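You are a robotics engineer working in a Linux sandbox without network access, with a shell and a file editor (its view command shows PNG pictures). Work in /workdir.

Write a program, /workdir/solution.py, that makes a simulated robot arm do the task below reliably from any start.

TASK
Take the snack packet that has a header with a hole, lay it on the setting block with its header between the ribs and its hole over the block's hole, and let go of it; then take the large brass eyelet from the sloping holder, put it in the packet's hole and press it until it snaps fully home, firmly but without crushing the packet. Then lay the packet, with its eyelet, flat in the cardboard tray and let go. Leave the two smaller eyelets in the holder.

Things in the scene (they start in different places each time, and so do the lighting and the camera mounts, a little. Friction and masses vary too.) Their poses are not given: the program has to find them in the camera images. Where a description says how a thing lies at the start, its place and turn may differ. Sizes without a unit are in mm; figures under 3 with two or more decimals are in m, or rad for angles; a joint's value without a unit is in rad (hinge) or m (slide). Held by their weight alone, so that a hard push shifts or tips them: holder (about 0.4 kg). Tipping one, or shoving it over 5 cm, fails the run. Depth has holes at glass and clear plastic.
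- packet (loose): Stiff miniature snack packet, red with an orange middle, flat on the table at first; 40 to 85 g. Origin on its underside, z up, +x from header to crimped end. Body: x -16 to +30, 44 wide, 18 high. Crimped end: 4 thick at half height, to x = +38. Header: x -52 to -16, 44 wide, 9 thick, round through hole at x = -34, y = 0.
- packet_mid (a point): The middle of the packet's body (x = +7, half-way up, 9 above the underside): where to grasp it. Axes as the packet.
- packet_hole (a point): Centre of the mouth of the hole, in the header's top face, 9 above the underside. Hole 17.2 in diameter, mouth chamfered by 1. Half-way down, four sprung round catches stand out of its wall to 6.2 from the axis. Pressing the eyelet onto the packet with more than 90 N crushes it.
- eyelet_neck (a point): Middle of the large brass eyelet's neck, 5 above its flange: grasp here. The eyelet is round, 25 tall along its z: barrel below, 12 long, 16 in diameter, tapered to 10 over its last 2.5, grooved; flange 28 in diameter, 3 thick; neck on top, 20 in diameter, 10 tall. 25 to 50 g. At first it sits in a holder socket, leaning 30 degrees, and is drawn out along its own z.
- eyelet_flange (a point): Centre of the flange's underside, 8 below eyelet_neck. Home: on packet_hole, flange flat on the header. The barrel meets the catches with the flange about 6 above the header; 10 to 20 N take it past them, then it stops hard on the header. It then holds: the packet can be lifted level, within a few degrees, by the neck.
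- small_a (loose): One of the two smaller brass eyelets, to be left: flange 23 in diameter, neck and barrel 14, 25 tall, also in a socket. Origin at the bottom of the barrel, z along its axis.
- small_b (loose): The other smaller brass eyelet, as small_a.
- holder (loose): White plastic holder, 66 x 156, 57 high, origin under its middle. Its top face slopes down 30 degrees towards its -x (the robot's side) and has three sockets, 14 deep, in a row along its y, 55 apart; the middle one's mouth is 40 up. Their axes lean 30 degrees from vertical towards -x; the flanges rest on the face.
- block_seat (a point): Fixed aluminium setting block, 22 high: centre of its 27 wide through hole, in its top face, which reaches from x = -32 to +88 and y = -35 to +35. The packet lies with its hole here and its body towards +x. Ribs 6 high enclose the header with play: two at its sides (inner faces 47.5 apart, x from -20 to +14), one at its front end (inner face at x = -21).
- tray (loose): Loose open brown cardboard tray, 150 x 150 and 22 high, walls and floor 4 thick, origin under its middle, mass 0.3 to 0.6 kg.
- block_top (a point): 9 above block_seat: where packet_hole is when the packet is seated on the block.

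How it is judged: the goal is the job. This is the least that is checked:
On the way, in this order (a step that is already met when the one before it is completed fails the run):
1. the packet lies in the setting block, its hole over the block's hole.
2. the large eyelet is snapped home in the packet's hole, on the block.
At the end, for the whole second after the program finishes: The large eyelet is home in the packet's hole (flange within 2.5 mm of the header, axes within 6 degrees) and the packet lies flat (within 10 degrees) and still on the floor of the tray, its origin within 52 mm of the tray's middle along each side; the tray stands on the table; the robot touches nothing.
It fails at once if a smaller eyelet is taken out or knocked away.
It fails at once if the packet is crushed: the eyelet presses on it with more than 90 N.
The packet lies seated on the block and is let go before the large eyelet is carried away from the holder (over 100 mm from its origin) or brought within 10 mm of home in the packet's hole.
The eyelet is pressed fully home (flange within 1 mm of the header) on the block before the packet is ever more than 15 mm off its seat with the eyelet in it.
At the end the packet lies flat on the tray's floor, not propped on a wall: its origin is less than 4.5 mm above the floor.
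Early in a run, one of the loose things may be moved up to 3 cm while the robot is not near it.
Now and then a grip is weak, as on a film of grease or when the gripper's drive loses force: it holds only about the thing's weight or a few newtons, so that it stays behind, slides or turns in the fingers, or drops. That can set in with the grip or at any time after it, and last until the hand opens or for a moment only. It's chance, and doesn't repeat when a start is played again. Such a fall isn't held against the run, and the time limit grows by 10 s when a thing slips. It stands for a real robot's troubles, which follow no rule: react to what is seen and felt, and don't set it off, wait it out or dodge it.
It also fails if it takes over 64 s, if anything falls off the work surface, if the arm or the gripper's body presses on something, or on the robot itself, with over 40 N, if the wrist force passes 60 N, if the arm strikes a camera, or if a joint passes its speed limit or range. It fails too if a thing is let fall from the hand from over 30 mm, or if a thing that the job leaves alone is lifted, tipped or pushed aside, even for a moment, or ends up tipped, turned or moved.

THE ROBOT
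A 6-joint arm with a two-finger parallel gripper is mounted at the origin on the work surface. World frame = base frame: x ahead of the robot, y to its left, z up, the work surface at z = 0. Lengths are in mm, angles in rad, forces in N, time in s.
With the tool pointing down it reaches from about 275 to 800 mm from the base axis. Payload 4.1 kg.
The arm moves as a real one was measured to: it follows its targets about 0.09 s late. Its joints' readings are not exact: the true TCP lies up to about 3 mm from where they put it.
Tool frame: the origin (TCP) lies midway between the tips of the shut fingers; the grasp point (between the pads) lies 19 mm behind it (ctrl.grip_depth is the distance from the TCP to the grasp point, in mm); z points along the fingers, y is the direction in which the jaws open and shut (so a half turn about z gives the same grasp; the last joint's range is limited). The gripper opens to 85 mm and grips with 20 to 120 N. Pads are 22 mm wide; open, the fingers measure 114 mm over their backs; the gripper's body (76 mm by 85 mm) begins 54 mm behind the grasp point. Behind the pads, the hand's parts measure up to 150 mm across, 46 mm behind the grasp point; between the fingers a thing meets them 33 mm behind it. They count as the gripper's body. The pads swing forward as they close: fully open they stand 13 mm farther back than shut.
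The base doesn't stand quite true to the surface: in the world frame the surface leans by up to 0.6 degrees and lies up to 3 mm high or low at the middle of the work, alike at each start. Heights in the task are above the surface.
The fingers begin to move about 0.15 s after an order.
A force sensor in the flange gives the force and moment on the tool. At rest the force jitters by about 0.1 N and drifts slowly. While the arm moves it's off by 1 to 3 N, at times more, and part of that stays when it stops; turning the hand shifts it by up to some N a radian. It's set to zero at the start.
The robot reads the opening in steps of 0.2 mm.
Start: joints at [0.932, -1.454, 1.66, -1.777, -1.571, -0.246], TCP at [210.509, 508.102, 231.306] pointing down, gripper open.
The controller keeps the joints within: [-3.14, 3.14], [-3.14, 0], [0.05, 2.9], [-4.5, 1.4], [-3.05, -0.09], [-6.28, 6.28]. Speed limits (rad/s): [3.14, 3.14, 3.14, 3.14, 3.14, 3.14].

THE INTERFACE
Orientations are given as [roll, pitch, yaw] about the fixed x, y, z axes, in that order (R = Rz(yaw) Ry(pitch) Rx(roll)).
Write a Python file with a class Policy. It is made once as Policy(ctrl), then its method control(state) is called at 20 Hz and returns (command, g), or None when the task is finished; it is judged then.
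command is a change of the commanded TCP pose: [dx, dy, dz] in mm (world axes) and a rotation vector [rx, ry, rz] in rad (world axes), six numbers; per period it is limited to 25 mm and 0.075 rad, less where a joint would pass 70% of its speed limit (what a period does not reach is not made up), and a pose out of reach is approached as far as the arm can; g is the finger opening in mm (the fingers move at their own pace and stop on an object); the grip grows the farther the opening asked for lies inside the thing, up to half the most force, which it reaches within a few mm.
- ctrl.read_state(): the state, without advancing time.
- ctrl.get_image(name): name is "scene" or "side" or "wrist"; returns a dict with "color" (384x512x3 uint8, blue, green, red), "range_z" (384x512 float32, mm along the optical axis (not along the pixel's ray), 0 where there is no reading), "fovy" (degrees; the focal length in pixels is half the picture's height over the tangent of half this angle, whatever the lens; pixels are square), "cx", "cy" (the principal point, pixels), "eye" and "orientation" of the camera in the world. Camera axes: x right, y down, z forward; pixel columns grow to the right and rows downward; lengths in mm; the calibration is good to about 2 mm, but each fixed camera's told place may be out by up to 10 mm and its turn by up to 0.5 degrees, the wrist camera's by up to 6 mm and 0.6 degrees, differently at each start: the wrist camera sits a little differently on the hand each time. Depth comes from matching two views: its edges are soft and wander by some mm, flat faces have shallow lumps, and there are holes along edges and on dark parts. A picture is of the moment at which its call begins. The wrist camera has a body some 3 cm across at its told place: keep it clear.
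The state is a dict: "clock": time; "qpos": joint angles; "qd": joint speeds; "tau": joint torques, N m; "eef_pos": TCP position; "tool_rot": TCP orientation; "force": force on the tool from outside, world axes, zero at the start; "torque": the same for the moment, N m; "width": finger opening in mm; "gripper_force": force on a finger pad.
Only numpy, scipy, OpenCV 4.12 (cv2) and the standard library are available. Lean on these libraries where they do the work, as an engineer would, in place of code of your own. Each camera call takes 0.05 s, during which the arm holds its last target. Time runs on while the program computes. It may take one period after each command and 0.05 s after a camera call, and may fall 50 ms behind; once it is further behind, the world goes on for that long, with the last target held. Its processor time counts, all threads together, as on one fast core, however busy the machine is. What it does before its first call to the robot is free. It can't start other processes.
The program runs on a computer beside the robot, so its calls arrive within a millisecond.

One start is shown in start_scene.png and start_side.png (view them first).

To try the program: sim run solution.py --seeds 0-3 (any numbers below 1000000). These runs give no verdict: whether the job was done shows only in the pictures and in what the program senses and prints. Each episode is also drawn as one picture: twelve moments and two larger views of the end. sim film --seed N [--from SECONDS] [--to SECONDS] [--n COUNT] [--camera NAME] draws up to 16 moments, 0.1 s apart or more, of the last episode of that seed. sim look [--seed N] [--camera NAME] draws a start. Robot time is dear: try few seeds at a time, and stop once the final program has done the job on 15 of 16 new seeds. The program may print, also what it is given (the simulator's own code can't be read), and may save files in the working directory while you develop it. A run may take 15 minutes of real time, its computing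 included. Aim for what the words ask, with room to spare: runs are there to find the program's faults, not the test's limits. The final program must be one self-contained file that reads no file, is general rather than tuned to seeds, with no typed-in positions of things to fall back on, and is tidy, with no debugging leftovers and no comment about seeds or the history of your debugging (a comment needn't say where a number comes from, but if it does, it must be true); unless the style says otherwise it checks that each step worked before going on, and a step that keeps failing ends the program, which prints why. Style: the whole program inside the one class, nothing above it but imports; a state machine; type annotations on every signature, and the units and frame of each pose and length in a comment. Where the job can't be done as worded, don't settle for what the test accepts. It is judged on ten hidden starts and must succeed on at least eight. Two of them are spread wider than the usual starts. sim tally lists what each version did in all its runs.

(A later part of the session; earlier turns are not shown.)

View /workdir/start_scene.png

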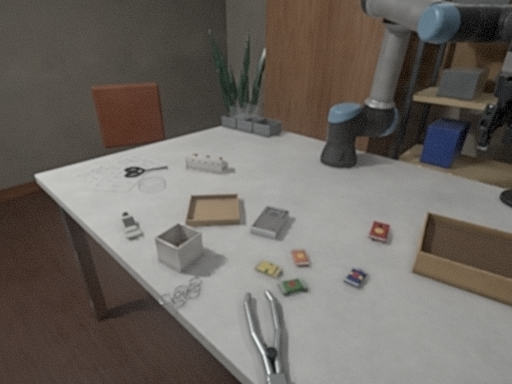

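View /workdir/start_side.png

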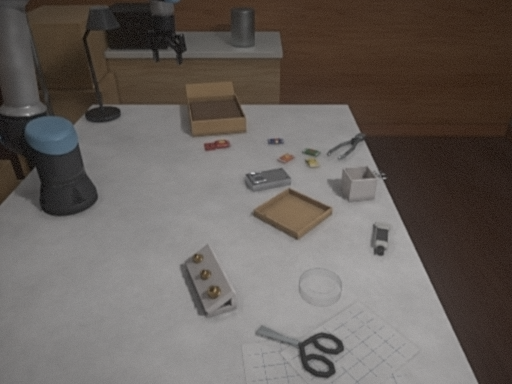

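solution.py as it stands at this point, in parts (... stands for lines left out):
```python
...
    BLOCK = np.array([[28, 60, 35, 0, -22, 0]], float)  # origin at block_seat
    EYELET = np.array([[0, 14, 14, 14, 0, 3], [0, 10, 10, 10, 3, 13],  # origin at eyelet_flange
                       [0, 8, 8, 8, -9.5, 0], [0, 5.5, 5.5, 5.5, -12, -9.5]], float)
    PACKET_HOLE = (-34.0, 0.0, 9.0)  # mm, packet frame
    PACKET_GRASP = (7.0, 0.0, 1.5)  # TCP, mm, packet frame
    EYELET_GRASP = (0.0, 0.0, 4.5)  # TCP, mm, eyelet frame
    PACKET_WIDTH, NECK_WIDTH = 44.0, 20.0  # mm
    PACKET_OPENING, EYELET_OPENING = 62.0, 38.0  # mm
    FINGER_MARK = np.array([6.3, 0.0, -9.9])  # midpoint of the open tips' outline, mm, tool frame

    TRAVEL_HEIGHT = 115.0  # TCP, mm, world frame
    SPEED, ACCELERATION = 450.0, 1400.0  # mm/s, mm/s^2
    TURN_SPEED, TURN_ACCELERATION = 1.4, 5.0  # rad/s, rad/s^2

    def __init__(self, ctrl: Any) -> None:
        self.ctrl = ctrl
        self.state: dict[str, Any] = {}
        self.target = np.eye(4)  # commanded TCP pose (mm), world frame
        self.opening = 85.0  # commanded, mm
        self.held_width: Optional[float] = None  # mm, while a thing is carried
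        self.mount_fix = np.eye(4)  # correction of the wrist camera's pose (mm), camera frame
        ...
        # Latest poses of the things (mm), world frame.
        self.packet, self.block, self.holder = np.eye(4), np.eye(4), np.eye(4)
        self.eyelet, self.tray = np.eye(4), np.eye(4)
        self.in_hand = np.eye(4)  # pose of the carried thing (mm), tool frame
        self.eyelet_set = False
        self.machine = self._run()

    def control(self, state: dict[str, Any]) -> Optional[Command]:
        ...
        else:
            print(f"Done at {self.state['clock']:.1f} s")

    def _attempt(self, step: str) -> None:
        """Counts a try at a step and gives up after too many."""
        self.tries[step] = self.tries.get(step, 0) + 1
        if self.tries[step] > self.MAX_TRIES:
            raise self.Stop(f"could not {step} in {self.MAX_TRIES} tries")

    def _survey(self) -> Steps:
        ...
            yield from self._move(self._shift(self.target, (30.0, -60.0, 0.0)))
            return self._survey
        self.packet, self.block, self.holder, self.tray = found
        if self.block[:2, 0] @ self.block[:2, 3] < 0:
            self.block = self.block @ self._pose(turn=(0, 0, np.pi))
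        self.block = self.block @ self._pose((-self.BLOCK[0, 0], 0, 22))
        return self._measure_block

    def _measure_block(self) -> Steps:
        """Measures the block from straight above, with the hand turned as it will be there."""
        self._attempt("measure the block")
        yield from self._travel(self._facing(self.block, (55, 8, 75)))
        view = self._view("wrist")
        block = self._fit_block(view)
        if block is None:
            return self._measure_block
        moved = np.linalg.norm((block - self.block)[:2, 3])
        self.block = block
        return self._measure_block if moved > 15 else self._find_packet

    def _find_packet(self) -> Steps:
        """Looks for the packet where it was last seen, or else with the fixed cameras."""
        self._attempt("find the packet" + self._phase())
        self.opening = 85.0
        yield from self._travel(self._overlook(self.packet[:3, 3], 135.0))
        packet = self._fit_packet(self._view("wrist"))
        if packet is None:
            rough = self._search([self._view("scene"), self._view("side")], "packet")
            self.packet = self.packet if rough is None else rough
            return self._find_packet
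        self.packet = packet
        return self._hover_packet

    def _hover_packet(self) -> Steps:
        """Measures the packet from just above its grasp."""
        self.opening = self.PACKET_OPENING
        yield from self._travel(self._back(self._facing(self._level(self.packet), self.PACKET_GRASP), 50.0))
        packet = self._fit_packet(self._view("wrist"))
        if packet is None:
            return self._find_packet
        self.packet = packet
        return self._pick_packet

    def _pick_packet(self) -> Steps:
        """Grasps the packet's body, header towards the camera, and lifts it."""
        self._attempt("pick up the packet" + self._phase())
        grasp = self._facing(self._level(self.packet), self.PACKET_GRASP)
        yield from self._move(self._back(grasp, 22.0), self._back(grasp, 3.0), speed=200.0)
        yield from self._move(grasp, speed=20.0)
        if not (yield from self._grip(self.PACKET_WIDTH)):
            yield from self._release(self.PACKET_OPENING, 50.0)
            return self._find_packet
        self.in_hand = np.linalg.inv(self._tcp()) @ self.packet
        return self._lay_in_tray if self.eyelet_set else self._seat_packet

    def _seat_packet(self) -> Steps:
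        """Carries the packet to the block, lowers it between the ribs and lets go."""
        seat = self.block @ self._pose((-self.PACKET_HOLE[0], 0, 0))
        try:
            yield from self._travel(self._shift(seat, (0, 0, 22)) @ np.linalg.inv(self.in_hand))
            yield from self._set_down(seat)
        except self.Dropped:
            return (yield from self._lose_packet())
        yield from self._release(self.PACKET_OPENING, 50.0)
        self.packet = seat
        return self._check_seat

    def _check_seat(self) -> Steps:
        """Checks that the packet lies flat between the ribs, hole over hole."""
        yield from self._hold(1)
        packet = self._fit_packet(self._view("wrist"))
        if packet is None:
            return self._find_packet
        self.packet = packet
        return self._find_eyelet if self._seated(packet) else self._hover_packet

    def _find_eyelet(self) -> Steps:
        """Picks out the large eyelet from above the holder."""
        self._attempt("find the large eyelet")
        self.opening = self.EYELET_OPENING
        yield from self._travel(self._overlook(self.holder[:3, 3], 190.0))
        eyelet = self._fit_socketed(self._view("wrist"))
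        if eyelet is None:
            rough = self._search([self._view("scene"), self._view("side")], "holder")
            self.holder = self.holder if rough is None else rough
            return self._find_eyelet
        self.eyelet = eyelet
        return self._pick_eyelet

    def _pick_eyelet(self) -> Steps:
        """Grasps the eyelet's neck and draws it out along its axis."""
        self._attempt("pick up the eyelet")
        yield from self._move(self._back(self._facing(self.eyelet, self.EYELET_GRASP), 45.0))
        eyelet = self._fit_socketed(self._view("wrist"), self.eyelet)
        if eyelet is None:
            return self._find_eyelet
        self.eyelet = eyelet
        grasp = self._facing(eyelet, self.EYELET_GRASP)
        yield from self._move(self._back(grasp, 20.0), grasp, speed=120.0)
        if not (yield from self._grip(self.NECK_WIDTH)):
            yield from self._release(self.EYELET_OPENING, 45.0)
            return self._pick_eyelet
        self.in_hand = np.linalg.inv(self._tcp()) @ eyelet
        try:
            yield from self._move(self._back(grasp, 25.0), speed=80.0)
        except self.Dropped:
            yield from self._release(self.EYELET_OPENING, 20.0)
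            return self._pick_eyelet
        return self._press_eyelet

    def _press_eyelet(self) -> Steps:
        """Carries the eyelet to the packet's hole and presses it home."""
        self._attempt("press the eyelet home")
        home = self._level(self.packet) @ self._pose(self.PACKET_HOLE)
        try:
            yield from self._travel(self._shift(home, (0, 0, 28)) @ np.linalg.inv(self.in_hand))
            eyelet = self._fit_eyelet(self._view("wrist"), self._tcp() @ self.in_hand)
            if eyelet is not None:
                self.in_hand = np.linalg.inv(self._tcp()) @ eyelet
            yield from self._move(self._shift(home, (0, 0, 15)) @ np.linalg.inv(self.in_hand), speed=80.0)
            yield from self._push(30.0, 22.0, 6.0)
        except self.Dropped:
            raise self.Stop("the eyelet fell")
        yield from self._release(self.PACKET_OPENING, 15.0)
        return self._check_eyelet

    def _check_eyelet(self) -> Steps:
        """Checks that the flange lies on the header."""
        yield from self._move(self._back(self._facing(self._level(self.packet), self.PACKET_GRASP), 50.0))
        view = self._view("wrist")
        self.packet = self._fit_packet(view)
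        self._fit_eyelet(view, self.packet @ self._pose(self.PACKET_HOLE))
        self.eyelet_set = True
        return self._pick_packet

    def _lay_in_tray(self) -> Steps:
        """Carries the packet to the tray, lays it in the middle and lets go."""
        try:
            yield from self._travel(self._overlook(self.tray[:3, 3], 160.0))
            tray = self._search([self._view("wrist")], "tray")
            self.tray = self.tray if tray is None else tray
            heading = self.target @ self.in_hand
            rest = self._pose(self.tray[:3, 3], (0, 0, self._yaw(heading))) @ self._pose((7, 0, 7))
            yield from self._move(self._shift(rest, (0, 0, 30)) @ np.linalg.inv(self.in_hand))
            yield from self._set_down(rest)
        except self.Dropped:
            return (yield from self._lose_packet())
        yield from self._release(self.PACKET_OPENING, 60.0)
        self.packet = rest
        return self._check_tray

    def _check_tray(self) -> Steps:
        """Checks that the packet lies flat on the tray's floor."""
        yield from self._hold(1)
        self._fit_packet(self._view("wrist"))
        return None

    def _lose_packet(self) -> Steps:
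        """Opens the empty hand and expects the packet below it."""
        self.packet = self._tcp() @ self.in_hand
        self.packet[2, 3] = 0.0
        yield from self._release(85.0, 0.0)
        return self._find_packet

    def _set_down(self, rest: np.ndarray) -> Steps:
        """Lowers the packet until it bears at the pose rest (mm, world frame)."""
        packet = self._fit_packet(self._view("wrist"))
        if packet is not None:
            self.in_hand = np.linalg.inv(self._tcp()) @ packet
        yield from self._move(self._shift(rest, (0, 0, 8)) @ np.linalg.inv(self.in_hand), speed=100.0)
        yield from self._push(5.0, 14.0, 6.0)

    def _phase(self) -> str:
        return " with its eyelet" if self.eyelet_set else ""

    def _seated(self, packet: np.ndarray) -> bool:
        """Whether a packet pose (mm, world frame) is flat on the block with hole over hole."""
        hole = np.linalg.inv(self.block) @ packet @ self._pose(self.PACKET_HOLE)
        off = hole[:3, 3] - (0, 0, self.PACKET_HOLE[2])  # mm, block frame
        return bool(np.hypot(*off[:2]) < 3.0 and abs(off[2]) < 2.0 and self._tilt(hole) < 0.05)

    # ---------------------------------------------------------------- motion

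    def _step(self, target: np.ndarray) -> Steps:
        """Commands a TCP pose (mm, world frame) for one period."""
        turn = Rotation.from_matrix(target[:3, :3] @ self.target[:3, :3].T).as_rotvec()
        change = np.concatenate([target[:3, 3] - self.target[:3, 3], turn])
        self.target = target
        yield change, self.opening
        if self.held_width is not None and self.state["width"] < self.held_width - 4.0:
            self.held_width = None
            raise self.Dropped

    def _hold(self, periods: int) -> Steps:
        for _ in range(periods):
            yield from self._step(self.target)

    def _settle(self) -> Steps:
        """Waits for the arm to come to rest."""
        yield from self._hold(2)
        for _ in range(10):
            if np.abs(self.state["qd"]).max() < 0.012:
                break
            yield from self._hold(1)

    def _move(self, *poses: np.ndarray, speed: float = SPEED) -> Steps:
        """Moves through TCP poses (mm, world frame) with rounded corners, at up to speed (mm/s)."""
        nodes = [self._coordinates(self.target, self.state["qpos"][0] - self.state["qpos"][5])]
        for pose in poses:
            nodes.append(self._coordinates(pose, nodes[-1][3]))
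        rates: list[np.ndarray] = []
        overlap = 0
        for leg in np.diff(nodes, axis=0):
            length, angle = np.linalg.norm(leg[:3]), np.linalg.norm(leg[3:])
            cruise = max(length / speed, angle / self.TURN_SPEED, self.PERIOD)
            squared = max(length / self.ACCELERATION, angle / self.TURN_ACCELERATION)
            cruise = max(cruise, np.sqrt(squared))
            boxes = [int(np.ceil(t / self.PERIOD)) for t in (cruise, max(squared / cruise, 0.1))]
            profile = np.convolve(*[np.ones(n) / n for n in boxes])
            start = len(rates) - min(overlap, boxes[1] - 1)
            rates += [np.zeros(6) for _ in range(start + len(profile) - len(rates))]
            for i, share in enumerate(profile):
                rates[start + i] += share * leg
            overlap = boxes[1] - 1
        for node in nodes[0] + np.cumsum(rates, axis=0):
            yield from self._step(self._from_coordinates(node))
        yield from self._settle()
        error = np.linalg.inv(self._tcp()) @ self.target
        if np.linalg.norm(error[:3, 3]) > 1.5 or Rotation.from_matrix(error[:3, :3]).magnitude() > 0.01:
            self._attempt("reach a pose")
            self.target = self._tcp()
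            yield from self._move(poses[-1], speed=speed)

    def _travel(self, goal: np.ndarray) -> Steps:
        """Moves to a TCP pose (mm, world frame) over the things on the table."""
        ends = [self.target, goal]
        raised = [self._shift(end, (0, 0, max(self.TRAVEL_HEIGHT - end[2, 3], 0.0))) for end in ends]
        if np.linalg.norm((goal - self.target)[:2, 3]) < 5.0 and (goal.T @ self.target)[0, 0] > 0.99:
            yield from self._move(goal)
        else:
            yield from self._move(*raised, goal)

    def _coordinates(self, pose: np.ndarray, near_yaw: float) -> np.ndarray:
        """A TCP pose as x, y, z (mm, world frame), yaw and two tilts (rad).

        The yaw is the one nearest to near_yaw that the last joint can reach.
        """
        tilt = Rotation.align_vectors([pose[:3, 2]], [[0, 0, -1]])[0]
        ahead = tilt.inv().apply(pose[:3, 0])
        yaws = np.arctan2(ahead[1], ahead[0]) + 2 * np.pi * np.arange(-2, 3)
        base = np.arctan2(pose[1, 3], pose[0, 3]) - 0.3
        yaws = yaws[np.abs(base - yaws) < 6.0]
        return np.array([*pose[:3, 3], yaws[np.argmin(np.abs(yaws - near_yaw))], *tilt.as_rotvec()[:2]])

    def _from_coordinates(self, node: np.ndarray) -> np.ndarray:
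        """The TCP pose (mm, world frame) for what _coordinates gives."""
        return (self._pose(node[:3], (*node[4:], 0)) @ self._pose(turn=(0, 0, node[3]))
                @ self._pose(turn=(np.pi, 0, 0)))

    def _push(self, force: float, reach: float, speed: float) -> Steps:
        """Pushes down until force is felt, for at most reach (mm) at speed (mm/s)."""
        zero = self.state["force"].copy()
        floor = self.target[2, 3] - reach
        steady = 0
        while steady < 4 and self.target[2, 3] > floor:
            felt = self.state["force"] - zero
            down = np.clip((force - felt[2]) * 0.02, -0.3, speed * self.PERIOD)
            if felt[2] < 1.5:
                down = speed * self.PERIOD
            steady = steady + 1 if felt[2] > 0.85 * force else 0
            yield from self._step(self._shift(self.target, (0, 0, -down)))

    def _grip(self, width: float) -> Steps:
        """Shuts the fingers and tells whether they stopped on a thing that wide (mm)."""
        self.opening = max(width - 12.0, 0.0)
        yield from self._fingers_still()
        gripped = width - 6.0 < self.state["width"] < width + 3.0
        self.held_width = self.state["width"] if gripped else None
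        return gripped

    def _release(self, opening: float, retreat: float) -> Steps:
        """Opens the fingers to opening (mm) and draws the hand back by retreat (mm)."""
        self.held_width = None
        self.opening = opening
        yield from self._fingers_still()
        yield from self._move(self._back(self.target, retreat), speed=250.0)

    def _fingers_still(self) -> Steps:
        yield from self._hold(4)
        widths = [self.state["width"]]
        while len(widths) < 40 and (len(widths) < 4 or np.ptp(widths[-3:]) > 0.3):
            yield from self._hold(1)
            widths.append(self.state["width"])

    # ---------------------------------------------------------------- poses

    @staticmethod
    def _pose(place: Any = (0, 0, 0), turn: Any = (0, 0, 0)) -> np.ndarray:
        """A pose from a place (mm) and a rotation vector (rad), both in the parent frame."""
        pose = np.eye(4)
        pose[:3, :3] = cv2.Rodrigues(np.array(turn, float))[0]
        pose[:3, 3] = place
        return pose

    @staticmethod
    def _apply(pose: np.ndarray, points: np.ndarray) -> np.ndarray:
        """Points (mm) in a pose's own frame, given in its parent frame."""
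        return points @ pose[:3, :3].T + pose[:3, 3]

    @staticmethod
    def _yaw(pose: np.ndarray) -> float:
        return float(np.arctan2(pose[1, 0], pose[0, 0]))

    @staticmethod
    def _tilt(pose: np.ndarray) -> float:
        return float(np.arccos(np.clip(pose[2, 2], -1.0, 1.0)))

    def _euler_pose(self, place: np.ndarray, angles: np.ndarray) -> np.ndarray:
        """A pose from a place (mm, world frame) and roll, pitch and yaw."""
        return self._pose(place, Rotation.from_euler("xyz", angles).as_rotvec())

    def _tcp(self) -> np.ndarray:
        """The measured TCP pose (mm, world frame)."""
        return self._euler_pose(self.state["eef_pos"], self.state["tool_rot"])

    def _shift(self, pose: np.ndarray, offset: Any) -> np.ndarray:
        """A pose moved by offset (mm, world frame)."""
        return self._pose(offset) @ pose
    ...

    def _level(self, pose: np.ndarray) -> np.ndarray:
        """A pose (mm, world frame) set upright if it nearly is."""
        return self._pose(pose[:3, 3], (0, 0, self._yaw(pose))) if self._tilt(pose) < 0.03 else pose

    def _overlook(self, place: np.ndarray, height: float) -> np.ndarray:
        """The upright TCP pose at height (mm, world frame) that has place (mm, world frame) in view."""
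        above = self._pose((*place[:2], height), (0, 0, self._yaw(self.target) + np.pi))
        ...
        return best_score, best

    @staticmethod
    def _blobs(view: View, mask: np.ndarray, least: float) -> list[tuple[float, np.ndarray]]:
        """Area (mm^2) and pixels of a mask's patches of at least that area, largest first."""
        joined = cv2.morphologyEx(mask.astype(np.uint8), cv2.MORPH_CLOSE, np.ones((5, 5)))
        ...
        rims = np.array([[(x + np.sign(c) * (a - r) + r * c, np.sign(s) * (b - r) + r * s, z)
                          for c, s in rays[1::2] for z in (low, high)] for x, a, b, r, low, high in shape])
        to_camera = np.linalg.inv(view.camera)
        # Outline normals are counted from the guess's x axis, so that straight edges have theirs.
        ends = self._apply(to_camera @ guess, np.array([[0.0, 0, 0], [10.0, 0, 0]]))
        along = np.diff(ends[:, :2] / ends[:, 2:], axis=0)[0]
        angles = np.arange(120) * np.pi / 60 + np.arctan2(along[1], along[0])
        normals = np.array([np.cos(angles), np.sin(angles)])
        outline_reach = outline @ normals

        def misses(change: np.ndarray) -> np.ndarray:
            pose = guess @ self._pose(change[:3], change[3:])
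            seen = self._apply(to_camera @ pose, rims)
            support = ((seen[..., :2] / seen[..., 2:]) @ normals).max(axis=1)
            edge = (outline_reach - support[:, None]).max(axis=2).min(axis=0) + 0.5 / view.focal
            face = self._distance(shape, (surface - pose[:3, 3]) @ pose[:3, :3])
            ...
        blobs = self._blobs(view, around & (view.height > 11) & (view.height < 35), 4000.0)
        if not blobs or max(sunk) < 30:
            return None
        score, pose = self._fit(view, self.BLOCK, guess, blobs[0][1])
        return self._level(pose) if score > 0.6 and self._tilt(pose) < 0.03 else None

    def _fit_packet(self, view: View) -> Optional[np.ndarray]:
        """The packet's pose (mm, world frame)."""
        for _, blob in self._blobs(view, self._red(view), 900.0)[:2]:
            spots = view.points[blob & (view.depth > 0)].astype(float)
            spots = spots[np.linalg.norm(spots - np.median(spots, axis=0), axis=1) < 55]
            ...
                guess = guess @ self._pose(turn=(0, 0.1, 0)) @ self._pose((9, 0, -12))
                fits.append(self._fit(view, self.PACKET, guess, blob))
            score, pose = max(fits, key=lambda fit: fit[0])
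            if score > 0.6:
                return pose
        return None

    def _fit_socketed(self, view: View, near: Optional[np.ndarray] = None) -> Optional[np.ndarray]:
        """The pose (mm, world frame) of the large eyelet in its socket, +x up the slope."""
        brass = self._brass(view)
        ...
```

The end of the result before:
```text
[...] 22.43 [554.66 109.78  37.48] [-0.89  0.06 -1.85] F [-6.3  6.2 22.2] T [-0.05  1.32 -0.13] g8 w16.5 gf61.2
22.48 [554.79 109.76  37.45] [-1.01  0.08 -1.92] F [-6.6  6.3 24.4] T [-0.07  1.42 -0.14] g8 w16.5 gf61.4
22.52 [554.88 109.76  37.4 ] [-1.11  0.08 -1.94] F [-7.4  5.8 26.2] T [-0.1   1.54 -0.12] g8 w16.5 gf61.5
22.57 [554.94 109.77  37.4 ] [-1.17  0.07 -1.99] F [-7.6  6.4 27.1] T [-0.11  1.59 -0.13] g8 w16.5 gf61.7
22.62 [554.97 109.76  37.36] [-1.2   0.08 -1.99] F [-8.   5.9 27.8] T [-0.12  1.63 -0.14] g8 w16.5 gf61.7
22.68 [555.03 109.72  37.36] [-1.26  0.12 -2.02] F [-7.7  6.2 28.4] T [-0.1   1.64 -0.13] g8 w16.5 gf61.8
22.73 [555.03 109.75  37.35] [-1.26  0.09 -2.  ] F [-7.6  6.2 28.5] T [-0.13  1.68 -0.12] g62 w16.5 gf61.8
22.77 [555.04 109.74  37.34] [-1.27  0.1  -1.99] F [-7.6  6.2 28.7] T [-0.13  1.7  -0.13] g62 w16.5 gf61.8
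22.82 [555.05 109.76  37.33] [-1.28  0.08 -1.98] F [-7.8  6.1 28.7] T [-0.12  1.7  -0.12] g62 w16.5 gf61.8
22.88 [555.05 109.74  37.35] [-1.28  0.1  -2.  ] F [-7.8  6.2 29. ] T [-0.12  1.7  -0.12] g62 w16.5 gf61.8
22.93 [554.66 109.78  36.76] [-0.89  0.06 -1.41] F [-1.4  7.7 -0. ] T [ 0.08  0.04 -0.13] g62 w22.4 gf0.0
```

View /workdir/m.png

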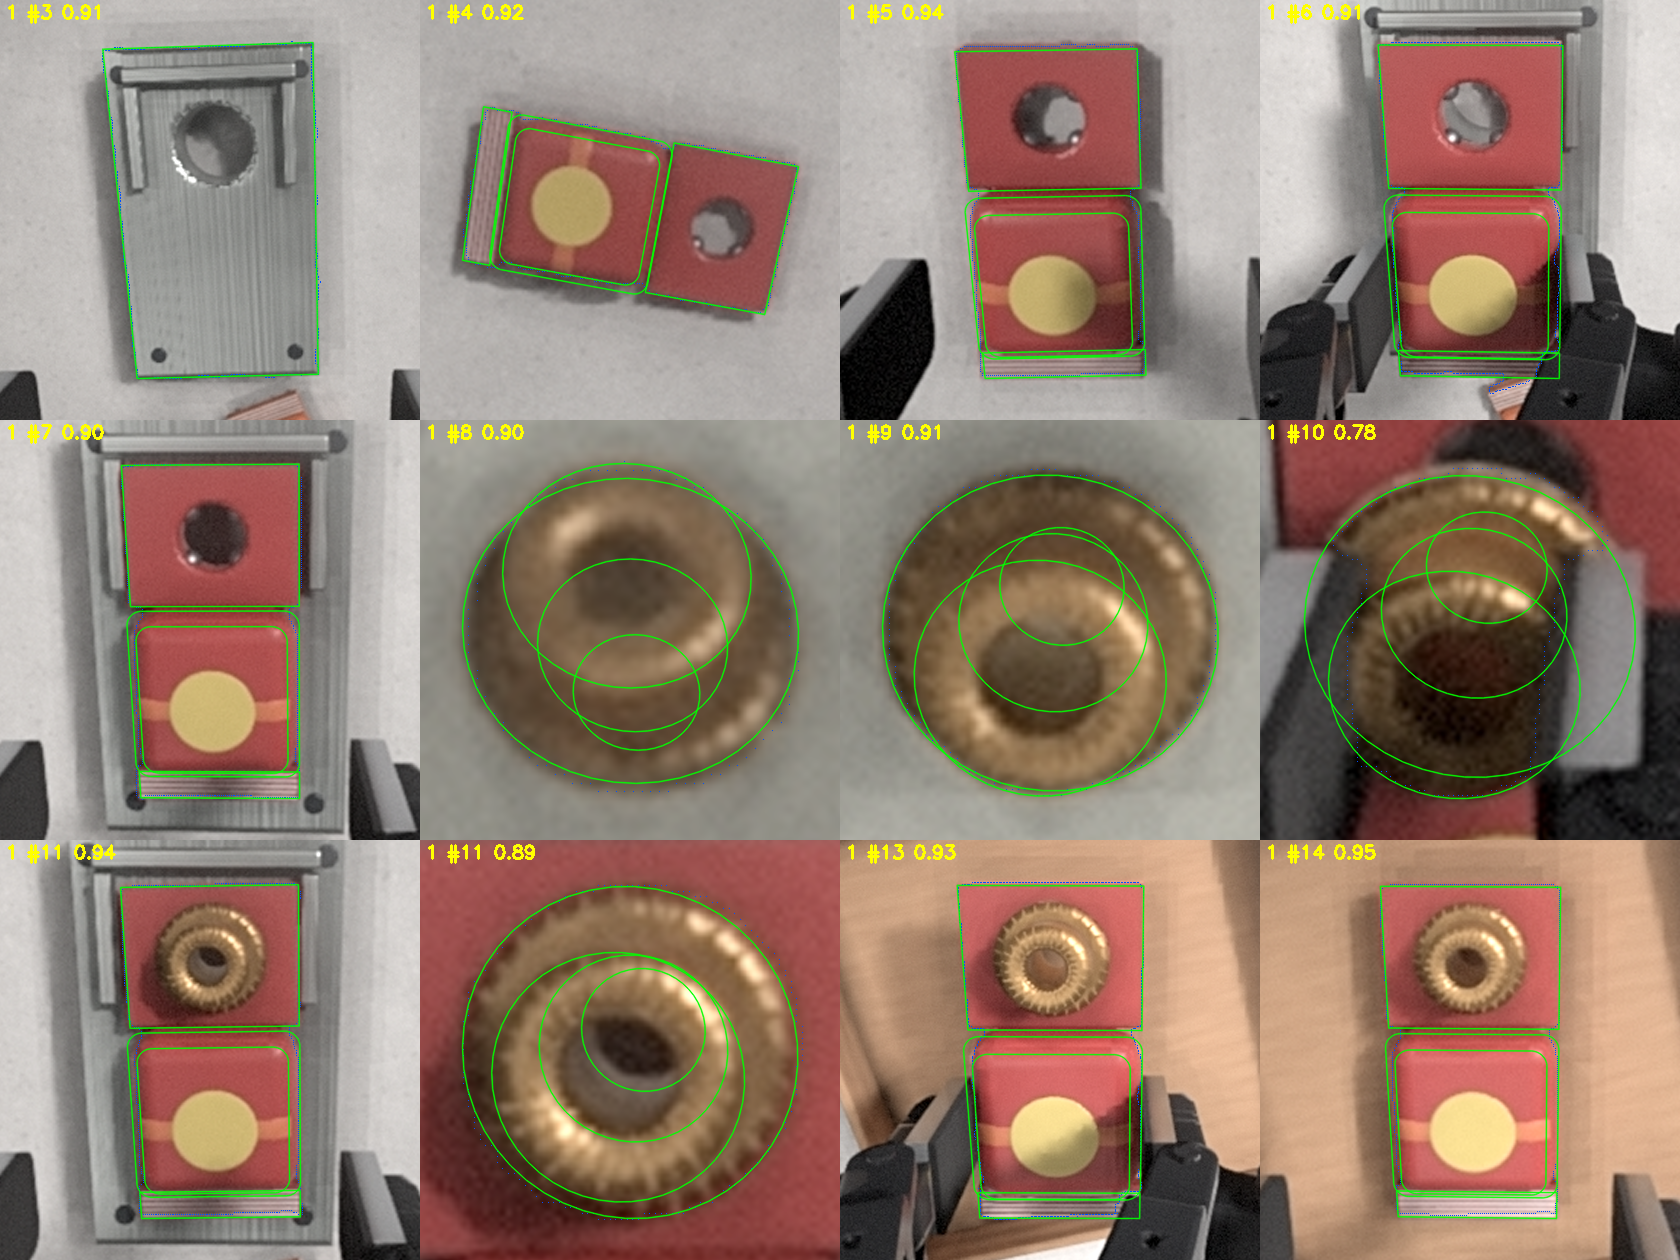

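```bash
cd /workdir; python3 - <<'E'
s=open('solution.py').read()
def between(a,b,new):
    global s
    i=s.index(a);j=s.index(b,i);s=s[:i]+new+s[j:]
def rep(a,b):
    global s
    assert s.count(a)==1,(a,s.count(a)); s=s.replace(a,b)

between('    PACKET_HOLE =','    def __init__','''    PACKET_HOLE = (-34.0, 0.0, 9.0)  # mm, packet frame
    PACKET_GRASP = (0.0, 0.0, 1.5)  # TCP, near the centre of mass, mm, packet frame
    NECK_GRASP = (0.0, 0.0, 4.5)  # TCP, just clear of the flange, mm, eyelet frame
    PACKET_WIDTH, NECK_WIDTH, FLANGE_WIDTH = 44.0, 20.0, 28.0  # mm
    PACKET_OPENING, EYELET_OPENING, FULL_OPENING = 54.0, 38.0, 85.0  # mm
    FINGER_MARK = np.array([6.3, 0.0, -9.9])  # midpoint of the open tips' outline, mm, tool frame

    TRAVEL_HEIGHT = 105.0  # TCP, mm, world frame
    HOVER = 50.0  # mm behind a grasp, for the last look
    MAX_LEAN = np.radians(45)  # of the hand from upright
    SPEED, ACCELERATION = 450.0, 1400.0  # mm/s, mm/s^2
    TURN_SPEED, TURN_ACCELERATION = 1.4, 5.0  # rad/s, rad/s^2
    FEEL_SPEED = 9.0  # mm/s
    REST_FORCE, PRESS_FORCE = 4.0, 30.0  # N

''')
rep('''        self.opening = 85.0  # commanded, mm''','''        self.opening = self.FULL_OPENING  # commanded, mm''')
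rep('''        self.eyelet_set = False
''','''        self.eyelet_taken = False  # it may have left its socket
        self.eyelet_set = False  # it has been seen home in the packet
''')
between('    def _find_packet(','    # ---------------------------------------------------------------- motion','''    def _find_packet(self) -> Steps:
        """Looks for the packet where it was last seen, or else with the fixed cameras."""
        self._attempt("find the packet")
        self.opening = self.FULL_OPENING
        yield from self._travel(self._overlook(self.packet[:3, 3], 145.0))
        packet = self._fit_packet(self._view("wrist"))
        if packet is None:
            rough = self._search([self._view("scene"), self._view("side")], "packet")
            self.packet = self.packet if rough is None else rough
            return self._find_packet
        self.packet = packet
        return self._inspect_packet

    def _inspect_packet(self) -> Steps:
        """Measures the packet from close by and decides from how it lies what comes next."""
        self.opening = self.PACKET_OPENING
        yield from self._travel(self._back(self._packet_grasps()[0], self.HOVER))
        view = self._view("wrist")
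        packet = self._fit_packet(view)
        if packet is None:
            return self._find_packet
        moved = np.linalg.norm((packet - self.packet)[:3, 3])
        self.packet = packet
        if self.eyelet_set and self._in_tray(packet):
            if not self._is_home(self._fit_eyelet(view, self._hole())):
                raise self.Stop("the packet lies in the tray but its eyelet is not seen home")
            return None
        if not self.eyelet_set and self._seated(packet):
            return self._check_eyelet if self.eyelet_taken else self._find_eyelet
        if moved > 10.0:
            self._attempt("see the packet lie still")
            return self._inspect_packet
        self.grasp = self._free_grasp(view, self._packet_grasps(), self.PACKET_OPENING)
        return self._pick_packet

    def _pick_packet(self) -> Steps:
        """Grasps the packet's body with its header towards the camera."""
        self._attempt("pick up and place the packet")
        yield from self._move(self._back(self.grasp, 28.0), self.grasp, speed=120.0)
        if not (yield from self._grip(self.PACKET_WIDTH, self.packet)):
            yield from self._release(self.PACKET_OPENING, self.HOVER)
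            return self._inspect_packet
        return self._lay_in_tray if self.eyelet_set else self._seat_packet

    def _seat_packet(self) -> Steps:
        """Carries the packet to the block, lowers it between the ribs and lets go."""
        try:
            yield from self._set_down(self.block @ self._pose((-self.PACKET_HOLE[0], 0, 0)))
        except self.Dropped:
            return self._lose_packet
        return self._inspect_packet

    def _lay_in_tray(self) -> Steps:
        """Measures the tray from above, lays the packet in its middle and lets go."""
        try:
            for _ in range(self.MAX_TRIES):
                yield from self._travel(self._overlook(self.tray[:3, 3], 150.0))
                tray = self._search([self._view("wrist")], "tray")
                rough = self._search([self._view("scene"), self._view("side")], "tray") if tray is None else None
                if tray is not None:
                    break
                self.tray = self.tray if rough is None else rough
            else:
                raise self.Stop("could not find the tray")
            self.tray = tray
            middle = self._pose(tray[:3, 3], (0, 0, self._yaw(self.target) + np.pi))
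            yield from self._set_down(middle @ self._pose((7, 0, 6)))  # on the floor and the barrel's tip
        except self.Dropped:
            return self._lose_packet
        return self._inspect_packet

    def _lose_packet(self) -> Steps:
        """Stops the empty hand and expects the packet below it."""
        print(f"The packet slipped at {self.state['clock']:.1f} s")
        self.packet = self._tcp() @ self.in_hand
        yield from self._brake()
        yield from self._release(self.PACKET_OPENING, 0.0)
        return self._find_packet

    def _find_eyelet(self) -> Steps:
        """Picks out the large eyelet from above the holder."""
        self._attempt("find the large eyelet")
        self.opening = self.EYELET_OPENING
        above = self._facing(self._outward(self.holder), (30, -10, 170))
        yield from self._travel(above)
        eyelet = self._fit_socketed(self._view("wrist"))
        if eyelet is None:
            rough = self._search([self._view("scene"), self._view("side")], "holder")
            self.holder = self.holder if rough is None else rough
            return self._find_eyelet
        self.eyelet = eyelet
        return self._inspect_socket

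    def _inspect_socket(self) -> Steps:
        """Measures the large eyelet along its axis from close by."""
        yield from self._move(self._back(self._facing(self.eyelet, self.NECK_GRASP), self.HOVER))
        eyelet = self._fit_socketed(self._view("wrist"))
        if eyelet is None or np.linalg.norm((eyelet - self.eyelet)[:3, 3]) > 10.0:
            return self._find_fallen if self.eyelet_taken else self._find_eyelet
        self.eyelet = eyelet
        self.grasp = self._facing(eyelet, self.NECK_GRASP)
        return self._pick_eyelet

    def _pick_eyelet(self) -> Steps:
        """Grasps the eyelet's neck and, unless it is in the packet's hole, draws it out."""
        self._attempt("pick up the eyelet")
        yield from self._move(self._back(self.grasp, 25.0), self.grasp, speed=120.0)
        self.eyelet_taken = True
        try:
            if (yield from self._grip(self.NECK_WIDTH, self.eyelet)):
                if self._in_hole(self.eyelet):
                    return self._press_eyelet
                yield from self._move(self._back(self.grasp, 22.0), speed=70.0)
                return self._carry_eyelet
        except self.Dropped:
            print(f"The eyelet stayed behind at {self.state['clock']:.1f} s")
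        yield from self._release(self.EYELET_OPENING, 25.0)
        at_holder = np.linalg.norm((self.eyelet - self.holder)[:2, 3]) < 110 and self._tilt(self.eyelet) < 0.6
        return self._inspect_socket if at_holder else self._find_fallen

    def _carry_eyelet(self) -> Steps:
        """Carries the eyelet to the packet and lines it up over the hole by sight."""
        try:
            yield from self._travel(self._holding(self._shift(self._hole(), (0, 0, 32))))
            view = self._view("wrist")
            eyelet, packet = self._fit_eyelet(view, self._tcp() @ self.in_hand), self._fit_packet(view)
            if eyelet is not None:
                self.in_hand = np.linalg.inv(self._tcp()) @ eyelet
            if packet is not None and self._seated(packet):
                self.packet = packet
            yield from self._move(*[self._holding(self._shift(self._hole(), (0, 0, z))) for z in (22, 15)],
                                  speed=80.0)
        except self.Dropped:
            return self._lose_eyelet
        return self._press_eyelet

    def _press_eyelet(self) -> Steps:
        """Presses the eyelet past the catches on to the header, harder at each try, and lets go."""
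        self._attempt("press the eyelet home")
        force = self.PRESS_FORCE + 4.0 * (self.tries["press the eyelet home"] - 1)
        try:
            yield from self._push(force, self._holding(self._hole())[2, 3] - 9.0)
        except self.Dropped:
            return self._lose_eyelet
        yield from self._release(self.EYELET_OPENING, 18.0)
        return self._check_eyelet

    def _check_eyelet(self) -> Steps:
        """Checks that the flange lies on the header of the seated packet."""
        self.opening = self.PACKET_OPENING
        yield from self._travel(self._back(self._packet_grasps()[0], self.HOVER))
        view = self._view("wrist")
        packet = self._fit_packet(view)
        if packet is None:
            return self._find_packet
        self.packet = packet
        eyelet = self._fit_eyelet(view, self._hole())
        if self._is_home(eyelet):
            self.eyelet_set = True
            self.tries.clear()
            self.grasp = self._free_grasp(view, self._packet_grasps(), self.PACKET_OPENING)
            return self._pick_packet
        self.eyelet = self._hole()
        return self._find_fallen

    def _lose_eyelet(self) -> Steps:
        """Stops the empty hand and expects the eyelet below it."""
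        print(f"The eyelet slipped at {self.state['clock']:.1f} s")
        self.eyelet = self._tcp() @ self.in_hand
        yield from self._brake()
        yield from self._release(self.EYELET_OPENING, 0.0)
        return self._find_fallen

    def _find_fallen(self) -> Steps:
        """Looks for the loose eyelet around where it was last, from higher at each try."""
        self.opening = self.FULL_OPENING
        for height in (190.0, 280.0, 370.0):
            yield from self._travel(self._overlook(self.eyelet[:3, 3], height))
            eyelet = self._fit_loose(self._view("wrist"), self.eyelet[:3, 3], 2 * height)
            if eyelet is not None:
                self.eyelet = eyelet
                return self._inspect_fallen
        raise self.Stop("could not find the fallen eyelet")

    def _inspect_fallen(self) -> Steps:
        """Measures the loose eyelet from close by, once it lies still, and plans its grasp."""
        self._attempt("get at the fallen eyelet", 2 * self.MAX_TRIES)
        self.opening = self.FULL_OPENING
        yield from self._travel(self._overlook(self.eyelet[:3, 3], self.TRAVEL_HEIGHT))
        eyelet = self._fit_loose(self._view("wrist"), self.eyelet[:3, 3], 70.0)
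        if eyelet is None:
            return self._find_fallen
        yield from self._hold(4)
        view = self._view("wrist")
        self.eyelet = self._fit_eyelet(view, eyelet)
        if self.eyelet is None or np.linalg.norm((self.eyelet - eyelet)[:3, 3]) > 1.5:
            self.eyelet = eyelet
            return self._inspect_fallen
        neck_up = self._tilt(self.eyelet) < np.radians(80)
        self.opening = self.EYELET_OPENING
        self.grasp = self._free_grasp(view, self._neck_grasps() if neck_up else self._flange_grasps(), self.opening)
        yield from self._travel(self._back(self.grasp, self.HOVER))
        eyelet = self._fit_eyelet(self._view("wrist"), self.eyelet)
        if eyelet is None:
            return self._inspect_fallen
        self.grasp = self._shift(self.grasp, (eyelet - self.eyelet)[:3, 3])
        self.eyelet = eyelet
        return self._pick_eyelet if neck_up else self._turn_eyelet

    def _turn_eyelet(self) -> Steps:
        """Takes a neck-down eyelet by its flange and lays it back with its neck turned upwards."""
        yield from self._move(self._back(self.grasp, 30.0), self.grasp, speed=100.0)
        try:
            if (yield from self._grip(self.FLANGE_WIDTH, self.eyelet)):
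                turned = self.eyelet @ self._pose(turn=(0, np.radians(58), 0))
                yield from self._move(self._shift(self.grasp, (0, 0, 14)),
                                      self._holding(self._shift(turned, (0, 0, 14))),
                                      self._holding(self._shift(turned, (0, 0, 7))), speed=100.0)
                yield from self._push(self.REST_FORCE, self.target[2, 3] - 15.0)
        except self.Dropped:
            print(f"The eyelet slipped at {self.state['clock']:.1f} s")
        yield from self._release(self.EYELET_OPENING, 30.0)
        return self._inspect_fallen

    def _set_down(self, rest: np.ndarray) -> Steps:
        """Lowers the held packet until it bears at the pose rest (mm, world frame) and lets go."""
        yield from self._travel(self._holding(self._shift(rest, (0, 0, 45))))
        for _ in range(2):
            packet = self._fit_packet(self._view("wrist"))
            if packet is not None:
                self.in_hand = np.linalg.inv(self._tcp()) @ packet
            if self._tilt(self.target @ self.in_hand) < 0.08:
                break
            yield from self._move(self._holding(self._shift(rest, (0, 0, 45))))
        goal = self._holding(rest)
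        sag = 55.0 * np.sin(self._tilt(goal @ self.in_hand))  # mm that an end hangs low
        yield from self._move(*[self._shift(goal, (0, 0, z + sag)) for z in (20, 8)], speed=120.0)
        yield from self._push(self.REST_FORCE, goal[2, 3] - 15.0)
        yield from self._release(self.PACKET_OPENING, self.HOVER)
        self.packet = rest

    # ---------------------------------------------------------------- grasps and checks

    def _packet_grasps(self) -> list[np.ndarray]:
        """TCP poses (mm, world frame) on the packet's body, best first."""
        packet = self._level(self.packet) @ self._pose(self.PACKET_GRASP)
        return [self._facing(packet, (x, 0, z)) for z in (0, 6) for x in (0, 8, 16, -6)]

    def _neck_grasps(self) -> list[np.ndarray]:
        """TCP poses (mm, world frame) on the loose eyelet's neck, most nearly along its axis first."""
        skews = [max(self._tilt(self.eyelet) - lean, 0.0) for lean in self.MAX_LEAN - np.radians([0, 10, 20])]
        return [self._facing(self.eyelet @ self._pose((0, 0, self.NECK_GRASP[2] + 8 * np.sin(skew)), (0, skew, 0)),
                             (0, 0, 0)) for skew in skews]

    def _flange_grasps(self) -> list[np.ndarray]:
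        """TCP poses (mm, world frame) across the loose eyelet's flange, leaning to the neck's side."""
        skews = self._tilt(self.eyelet) - np.radians([29, 20, 38])
        return [self._facing(self.eyelet @ self._pose((0, 0, 1.5), (0, skew, 0)), (0, 0, -5)) for skew in skews]

    def _free_grasp(self, view: View, grasps: list[np.ndarray], opening: float) -> np.ndarray:
        """The first TCP pose (mm, world frame) at which the hand, opening (mm) wide, meets nothing in view."""
        points = view.points[::2, ::2][view.depth[::2, ::2] > 0]
        points = points[self._apply(np.linalg.inv(self._tcp()), points)[:, 2] > 8]  # not the hand itself
        for grasp in grasps:
            x, y, z = self._apply(np.linalg.inv(grasp), points).T  # mm, tool frame
            out = np.abs(y) - opening / 2
            fingers = (np.abs(x) < 11) & (z < -1.5) & (out > 0) & (out < np.clip(-0.8 * z - 8, 8, 45))
            body = (np.abs(x) < 42) & (z < -60) & (np.abs(y) < 60)
            if np.sum(fingers | body) < 20:
                return grasp
        raise self.Stop("there is no room for the fingers")

    def _holding(self, thing: np.ndarray) -> np.ndarray:
        """The TCP pose that puts the held thing at a pose (mm, world frame), as far as the hand may lean."""
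        node = self._coordinates(thing @ np.linalg.inv(self.in_hand), 0.0)
        node[4:] *= min(1.0, self.MAX_LEAN / max(np.linalg.norm(node[4:]), 1e-9))
        tcp = self._from_coordinates(node)
        return self._shift(tcp, (thing - tcp @ self.in_hand)[:3, 3])

    def _hole(self) -> np.ndarray:
        """The pose of packet_hole (mm, world frame)."""
        place = self._apply(self.packet, np.array(self.PACKET_HOLE))
        return self._shift(self._level(self.packet), place - self.packet[:3, 3])

    def _seated(self, packet: np.ndarray) -> bool:
        """Whether a packet pose (mm, world frame) is flat on the block with hole over hole."""
        hole = np.linalg.inv(self.block) @ packet @ self._pose(self.PACKET_HOLE)
        off = hole[:3, 3] - (0, 0, self.PACKET_HOLE[2])  # mm, block frame
        return bool(np.hypot(*off[:2]) < 2.8 and abs(off[2]) < 2.5 and self._tilt(hole) < 0.05
                    and abs(self._yaw(hole)) < 0.1)

    def _in_hole(self, eyelet: np.ndarray) -> bool:
        """Whether an eyelet pose (mm, world frame) has its barrel in the packet's hole."""
        off = np.linalg.inv(self._hole()) @ eyelet
        return bool(np.hypot(*off[:2, 3]) < 4.0 and off[2, 3] < 9.0 and self._tilt(off) < 0.3)

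    def _is_home(self, eyelet: Optional[np.ndarray]) -> bool:
        """Whether an eyelet pose (mm, world frame) has its flange on the header."""
        return eyelet is not None and self._in_hole(eyelet) and (eyelet - self._hole())[2, 3] < 1.5

    def _in_tray(self, packet: np.ndarray) -> bool:
        """Whether a packet pose (mm, world frame) is flat on the tray's floor."""
        off = np.linalg.inv(self.tray) @ packet
        return bool(np.abs(off[:2, 3]).max() < 40.0 and off[2, 3] < 11.0 and self._tilt(off) < 0.1)

''')
rep('''        self.in_hand = np.eye(4)''','''        self.grasp = np.eye(4)  # planned TCP pose (mm), world frame
        self.in_hand = np.eye(4)''')
rep('''    def _attempt(self, step: str) -> None:''','''    def _attempt(self, step: str, limit: int = MAX_TRIES) -> None:''')
rep('''> self.MAX_TRIES:
            raise self.Stop(f"could not {step} in {self.MAX_TRIES} tries")''','''> limit:
            raise self.Stop(f"could not {step} in {limit} tries")''')
rep('''        if self.block[:2, 0] @ self.block[:2, 3] < 0:
            self.block = self.block @ self._pose(turn=(0, 0, np.pi))
        self.block = self.block @ self._pose((-self.BLOCK[0, 0], 0, 22))
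''','''        self.block = self._outward(self.block) @ self._pose((-28, 0, 22))
''')
rep('''        view = self._view("wrist")
        block = self._fit_block(view)
        if block is None:
''','''        block = self._fit_block(self._view("wrist"))
        if block is None:
            self.block = self._shift(self.block, (0, 0, 25))  # for a wider view
''')
rep('''        moved = np.linalg.norm((block - self.block)[:2, 3])
        self.block = block
        return self._measure_block if moved > 15 else self._find_packet''','''        moved = np.linalg.norm((block - self.block)[:3, 3])
        self.block = block
        return self._measure_block if moved > 20 else self._find_packet''')

between('    def _step(','    def _hold(','''    def _step(self, target: np.ndarray) -> Steps:
        """Commands a TCP pose (mm, world frame) for one period and watches the grip."""
        turn = Rotation.from_matrix(target[:3, :3] @ self.target[:3, :3].T).as_rotvec()
        self.stride = np.concatenate([target[:3, 3] - self.target[:3, 3], turn])
        self.target = target
        yield self.stride, self.opening
        if self.held_width is not None and self.state["width"] < self.held_width - 6.0:
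            self.held_width = None
            raise self.Dropped

    def _brake(self) -> Steps:
        """Brings an interrupted move to a smooth stop."""
        stride = self.stride * (1, 1, self.stride[2] > 0, 1, 1, 1)  # never farther down
        for share in (0.75, 0.5, 0.25):
            turned = self._pose(turn=share * stride[3:]) @ self.target
            turned[:3, 3] = self.target[:3, 3] + share * stride[:3]
            yield from self._step(turned)

''')
rep('''        self.opening = self.FULL_OPENING  # commanded, mm
''','''        self.stride = np.zeros(6)  # last commanded step (mm, rad), world axes
        self.opening = self.FULL_OPENING  # commanded, mm
''')
between('    def _move(','    def _coordinates(','''    def _move(self, *poses: np.ndarray, speed: float = SPEED) -> Steps:
        """Moves through TCP poses (mm, world frame) at up to speed (mm/s) and checks that it arrives."""
        for _ in range(self.MAX_TRIES):
            for node in self._trajectory(poses, speed):
                yield from self._step(self._from_coordinates(node))
            yield from self._settle()
            error = np.linalg.inv(self._tcp()) @ self.target
            if np.linalg.norm(error[:3, 3]) < 1.0 and Rotation.from_matrix(error[:3, :3]).magnitude() < 0.006:
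                return
            yield from self._hold(2)
            self.target, poses = self._tcp(), poses[-1:]
        raise self.Stop("the arm does not reach its target")

    def _trajectory(self, poses: tuple[np.ndarray, ...], speed: float) -> np.ndarray:
        """One row of _coordinates per period through TCP poses (mm, world frame), corners rounded."""
        nodes = [self._coordinates(self.target, self.state["qpos"][0] - self.state["qpos"][5])]
        for pose in poses:
            nodes.append(self._coordinates(pose, nodes[-1][3]))
        care = 1.0 if self.held_width is None else 0.6
        rates = [np.zeros(6)]
        overlap = 1
        for start, end in zip(nodes, nodes[1:]):
            leg = end - start
            length, angle = np.linalg.norm(leg[:3]), np.linalg.norm(leg[3:])
            if length < 0.02 and angle < 1e-4:
                continue
            swing = np.arctan2(end[1], end[0]) - np.arctan2(start[1], start[0])  # of the base joint
            squared = max(length / self.ACCELERATION, angle / self.TURN_ACCELERATION) / care
            cruise = max(length / speed, angle / self.TURN_SPEED, abs(leg[3] - swing) / 1.8, np.sqrt(squared))
            boxes = [int(np.ceil(time / self.PERIOD)) for time in (cruise, max(squared / cruise, 0.1))]
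            profile = np.convolve(*[np.ones(n) / n for n in boxes])
            first = len(rates) - min(overlap, boxes[1] - 1)
            rates += [np.zeros(6) for _ in range(first + len(profile) - len(rates))]
            for i, share in enumerate(profile):
                rates[first + i] += share * leg
            overlap = boxes[1] - 1
        return nodes[0] + np.cumsum(rates, axis=0)

    def _travel(self, goal: np.ndarray) -> Steps:
        """Moves to a TCP pose (mm, world frame) over the things on the table."""
        start = self.target
        near = np.linalg.norm((goal - start)[:2, 3]) < 45.0 and start[:3, 0] @ goal[:3, 0] > 0.98
        level = max(start[2, 3], goal[2, 3]) if near and self.held_width is None else self.TRAVEL_HEIGHT
        yield from self._move(*[self._shift(end, (0, 0, max(level - end[2, 3], 0.0))) for end in (start, goal)], goal)

''')
between('    def _push(','    def _fingers_still(','''    def _push(self, force: float, floor: float) -> Steps:
        """Pushes down with force (N), then eases off; the TCP stays above floor (mm, world frame)."""
        zero = self.state["force"].copy()
        limit = self.FEEL_SPEED * self.PERIOD  # mm
        steady = 0
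        while steady < 3 and self.target[2, 3] > floor:
            felt = self.state["force"] - zero
            down = limit if felt[2] < 1.5 else np.clip(0.02 * (force - felt[2]), -limit, limit)
            give = 0.01 * (felt[:2] - np.clip(felt[:2], -4.0, 4.0))
            steady = steady + 1 if felt[2] > 0.85 * force else 0
            yield from self._step(self._shift(self.target, (*give, -down)))
        for _ in range(20):
            load = self.state["force"][2] - zero[2]
            if load < self.REST_FORCE + 2.0:
                break
            yield from self._step(self._shift(self.target, (0, 0, min(0.02 * load, limit))))

    def _grip(self, width: float, thing: np.ndarray) -> Steps:
        """Shuts the fingers on a thing (pose in mm, world frame); tells if they hold its width (mm) firmly."""
        self.opening = width - 15.0
        yield from self._fingers_still()
        gripped = width - 6.0 < self.state["width"] < width + 3.0 and self.state["gripper_force"] > 20.0
        self.held_width = self.state["width"] if gripped else None
        self.in_hand = np.linalg.inv(self._tcp()) @ thing
        return gripped

    def _release(self, opening: float, retreat: float) -> Steps:
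        """Opens the fingers to opening (mm) and draws the hand back by retreat (mm)."""
        self.held_width = None
        self.opening = opening
        yield from self._fingers_still()
        yield from self._move(self._back(self.target, retreat), speed=250.0)

''')
rep('''self._tilt(pose) < 0.03 else pose

''','''self._tilt(pose) < 0.06 else pose

    def _outward(self, pose: np.ndarray) -> np.ndarray:
        """A pose (mm, world frame) or its half turn, whichever has +x away from the robot."""
        return pose @ self._pose(turn=(0, 0, np.pi * (pose[:2, 0] @ pose[:2, 3] < 0)))

''')
between('        # Outline normals are counted','        outline_reach','''        # Outline normals are counted from the guess's x axis, so that straight edges have theirs.
        ends = self._apply(to_camera @ guess, np.array([[0.0, 0, 0], [10.0, 0, 0]]))
        along = np.diff(ends[:, :2] / ends[:, 2:], axis=0)[0]
        angles = np.arange(120) * np.pi / 60 + np.arctan2(along[1], along[0])
        normals = np.array([np.cos(angles), np.sin(angles)])
''')
i=s.index('    def _fit_socketed(')
s=s[:i]+'''    def _fit_socketed(self, view: View) -> Optional[np.ndarray]:
        """The pose (mm, world frame) of the large eyelet in its socket, +x up the slope."""
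        brass = self._brass(view)
        plain = view.points[::2, ::2][cv2.dilate(brass.astype(np.uint8), np.ones((9, 9)))[::2, ::2] == 0]
        best_score, best = 0.72, None
        for blob in self._blobs(view, brass & ~(view.height < 25), 300.0, 1100.0)[:4]:
            place = np.nanmedian(view.points[blob], axis=0)  # mm, world frame
            around = plain[np.linalg.norm(plain - place, axis=1) < 32]
            if len(around) < 100:
                continue
            face, axis = self._plane(around)
            slope = np.arccos(axis[2])
            if abs(slope - np.radians(30)) < 0.1:
                guess = self._euler_pose(place - axis * ((place - face) @ axis),
                                         np.array([0, -slope, np.arctan2(-axis[1], -axis[0])]))
                score, pose = self._fit(view, self.EYELET, guess, blob, (0, 0, 3, 300, 300, 300))
                if score > best_score:
                    best_score, best = score, pose
        return best

    def _fit_eyelet(self, view: View, guess: np.ndarray) -> Optional[np.ndarray]:
        """The pose (mm, world frame) of the large eyelet near guess (mm, world frame)."""
        far = np.linalg.norm(view.points - guess[:3, 3].astype(np.float32), axis=2) > 26
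        blobs = self._blobs(view, self._brass(view) & ~far & ~(view.height < 7), 120.0, 1100.0)
        if not blobs:
            return None
        score, pose = self._fit(view, self.EYELET, guess, blobs[0], (0, 0, 0, 1, 1, 30))
        return pose if score > 0.6 else None

    def _fit_loose(self, view: View, place: np.ndarray, reach: float) -> Optional[np.ndarray]:
        """The pose (mm, world frame) of the large eyelet lying anyhow within reach (mm) of place.

        place is in mm, world frame. The pose's y is level and its +x on the lower side.
        """
        mask = (self._brass(view) & ~(view.height < 7)).astype(np.uint8)
        wall = int(7.0 * view.focal / view.camera[2, 3]) + 1  # pixels; thicker than the tray's walls
        mask = cv2.morphologyEx(mask, cv2.MORPH_CLOSE, np.ones((5, 5)))
        mask = cv2.morphologyEx(mask, cv2.MORPH_OPEN, cv2.getStructuringElement(cv2.MORPH_ELLIPSE, (wall, wall)))
        spots = [(np.nanmedian(view.points[blob], axis=0), blob) for blob in self._blobs(view, mask, 280.0, 1100.0)]
        spots.sort(key=lambda spot: np.linalg.norm((spot[0] - place)[:2]))
        starts = [(0, 0), (180, 0)] + [(tilt, 60 * i + tilt) for tilt in (58, 112) for i in range(6)]  # degrees
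        best_score, best = 0.72, None
        for top, blob in spots[:5]:
            if np.linalg.norm((top - place)[:2]) > reach or best_score > 0.85:
                break
            sight = top - view.camera[:3, 3]
            middle = top + 9.0 * sight / np.linalg.norm(sight)
            for tilt, yaw in starts:
                guess = self._euler_pose(middle, np.radians([0, -tilt, yaw]))
                score, pose = self._fit(view, self.EYELET, guess, blob, (0, 0, 0, 0, 0, 30))
                if score > best_score:
                    best_score, best = score, pose
        if best is None:
            return None
        upright = abs(best[2, 2]) > 0.985
        yaw = self._yaw(self.target) + np.pi if upright else np.arctan2(-best[1, 2], -best[0, 2])
        tilt = np.pi * (best[2, 2] < 0) if upright else self._tilt(best)
        return self._euler_pose(best[:3, 3], np.array([0, -tilt, yaw]))
'''
between('    def _blobs(','    def _fit(','''    def _blobs(view: View, mask: np.ndarray, least: float, most: float = np.inf) -> list[np.ndarray]:
        """A mask's patches whose area (mm^2) is between least and most, largest first."""
        joined = cv2.morphologyEx(mask.astype(np.uint8), cv2.MORPH_CLOSE, np.ones((5, 5)))
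        count, labels, stats, _ = cv2.connectedComponentsWithStats(joined)
        blobs = []
        for label in range(1, count):
            if stats[label, cv2.CC_STAT_AREA] > 60:
                blob = labels == label
                depths = view.depth[blob & (view.depth > 0)]
                area = blob.sum() * (np.median(depths) / view.focal) ** 2 if len(depths) > 30 else 0.0
                if least <= area <= most:
                    blobs.append((area, blob))
        return [blob for _, blob in sorted(blobs, key=lambda entry: -entry[0])]

''')
rep("guess, blobs[0][1])","guess, blobs[0])")
rep("for _, blob in self._blobs(view, self._red(view), 900.0)[:2]","for blob in self._blobs(view, self._red(view), 900.0)[:2]")
rep("            if score > 0.6:\n                return pose","            if score > 0.68:\n                return pose")
open('solution.py','w').write(s)
E
sed -i "s/'_hover',/'_inspect','_carry','_turn_',/" dev/wrap.py
```

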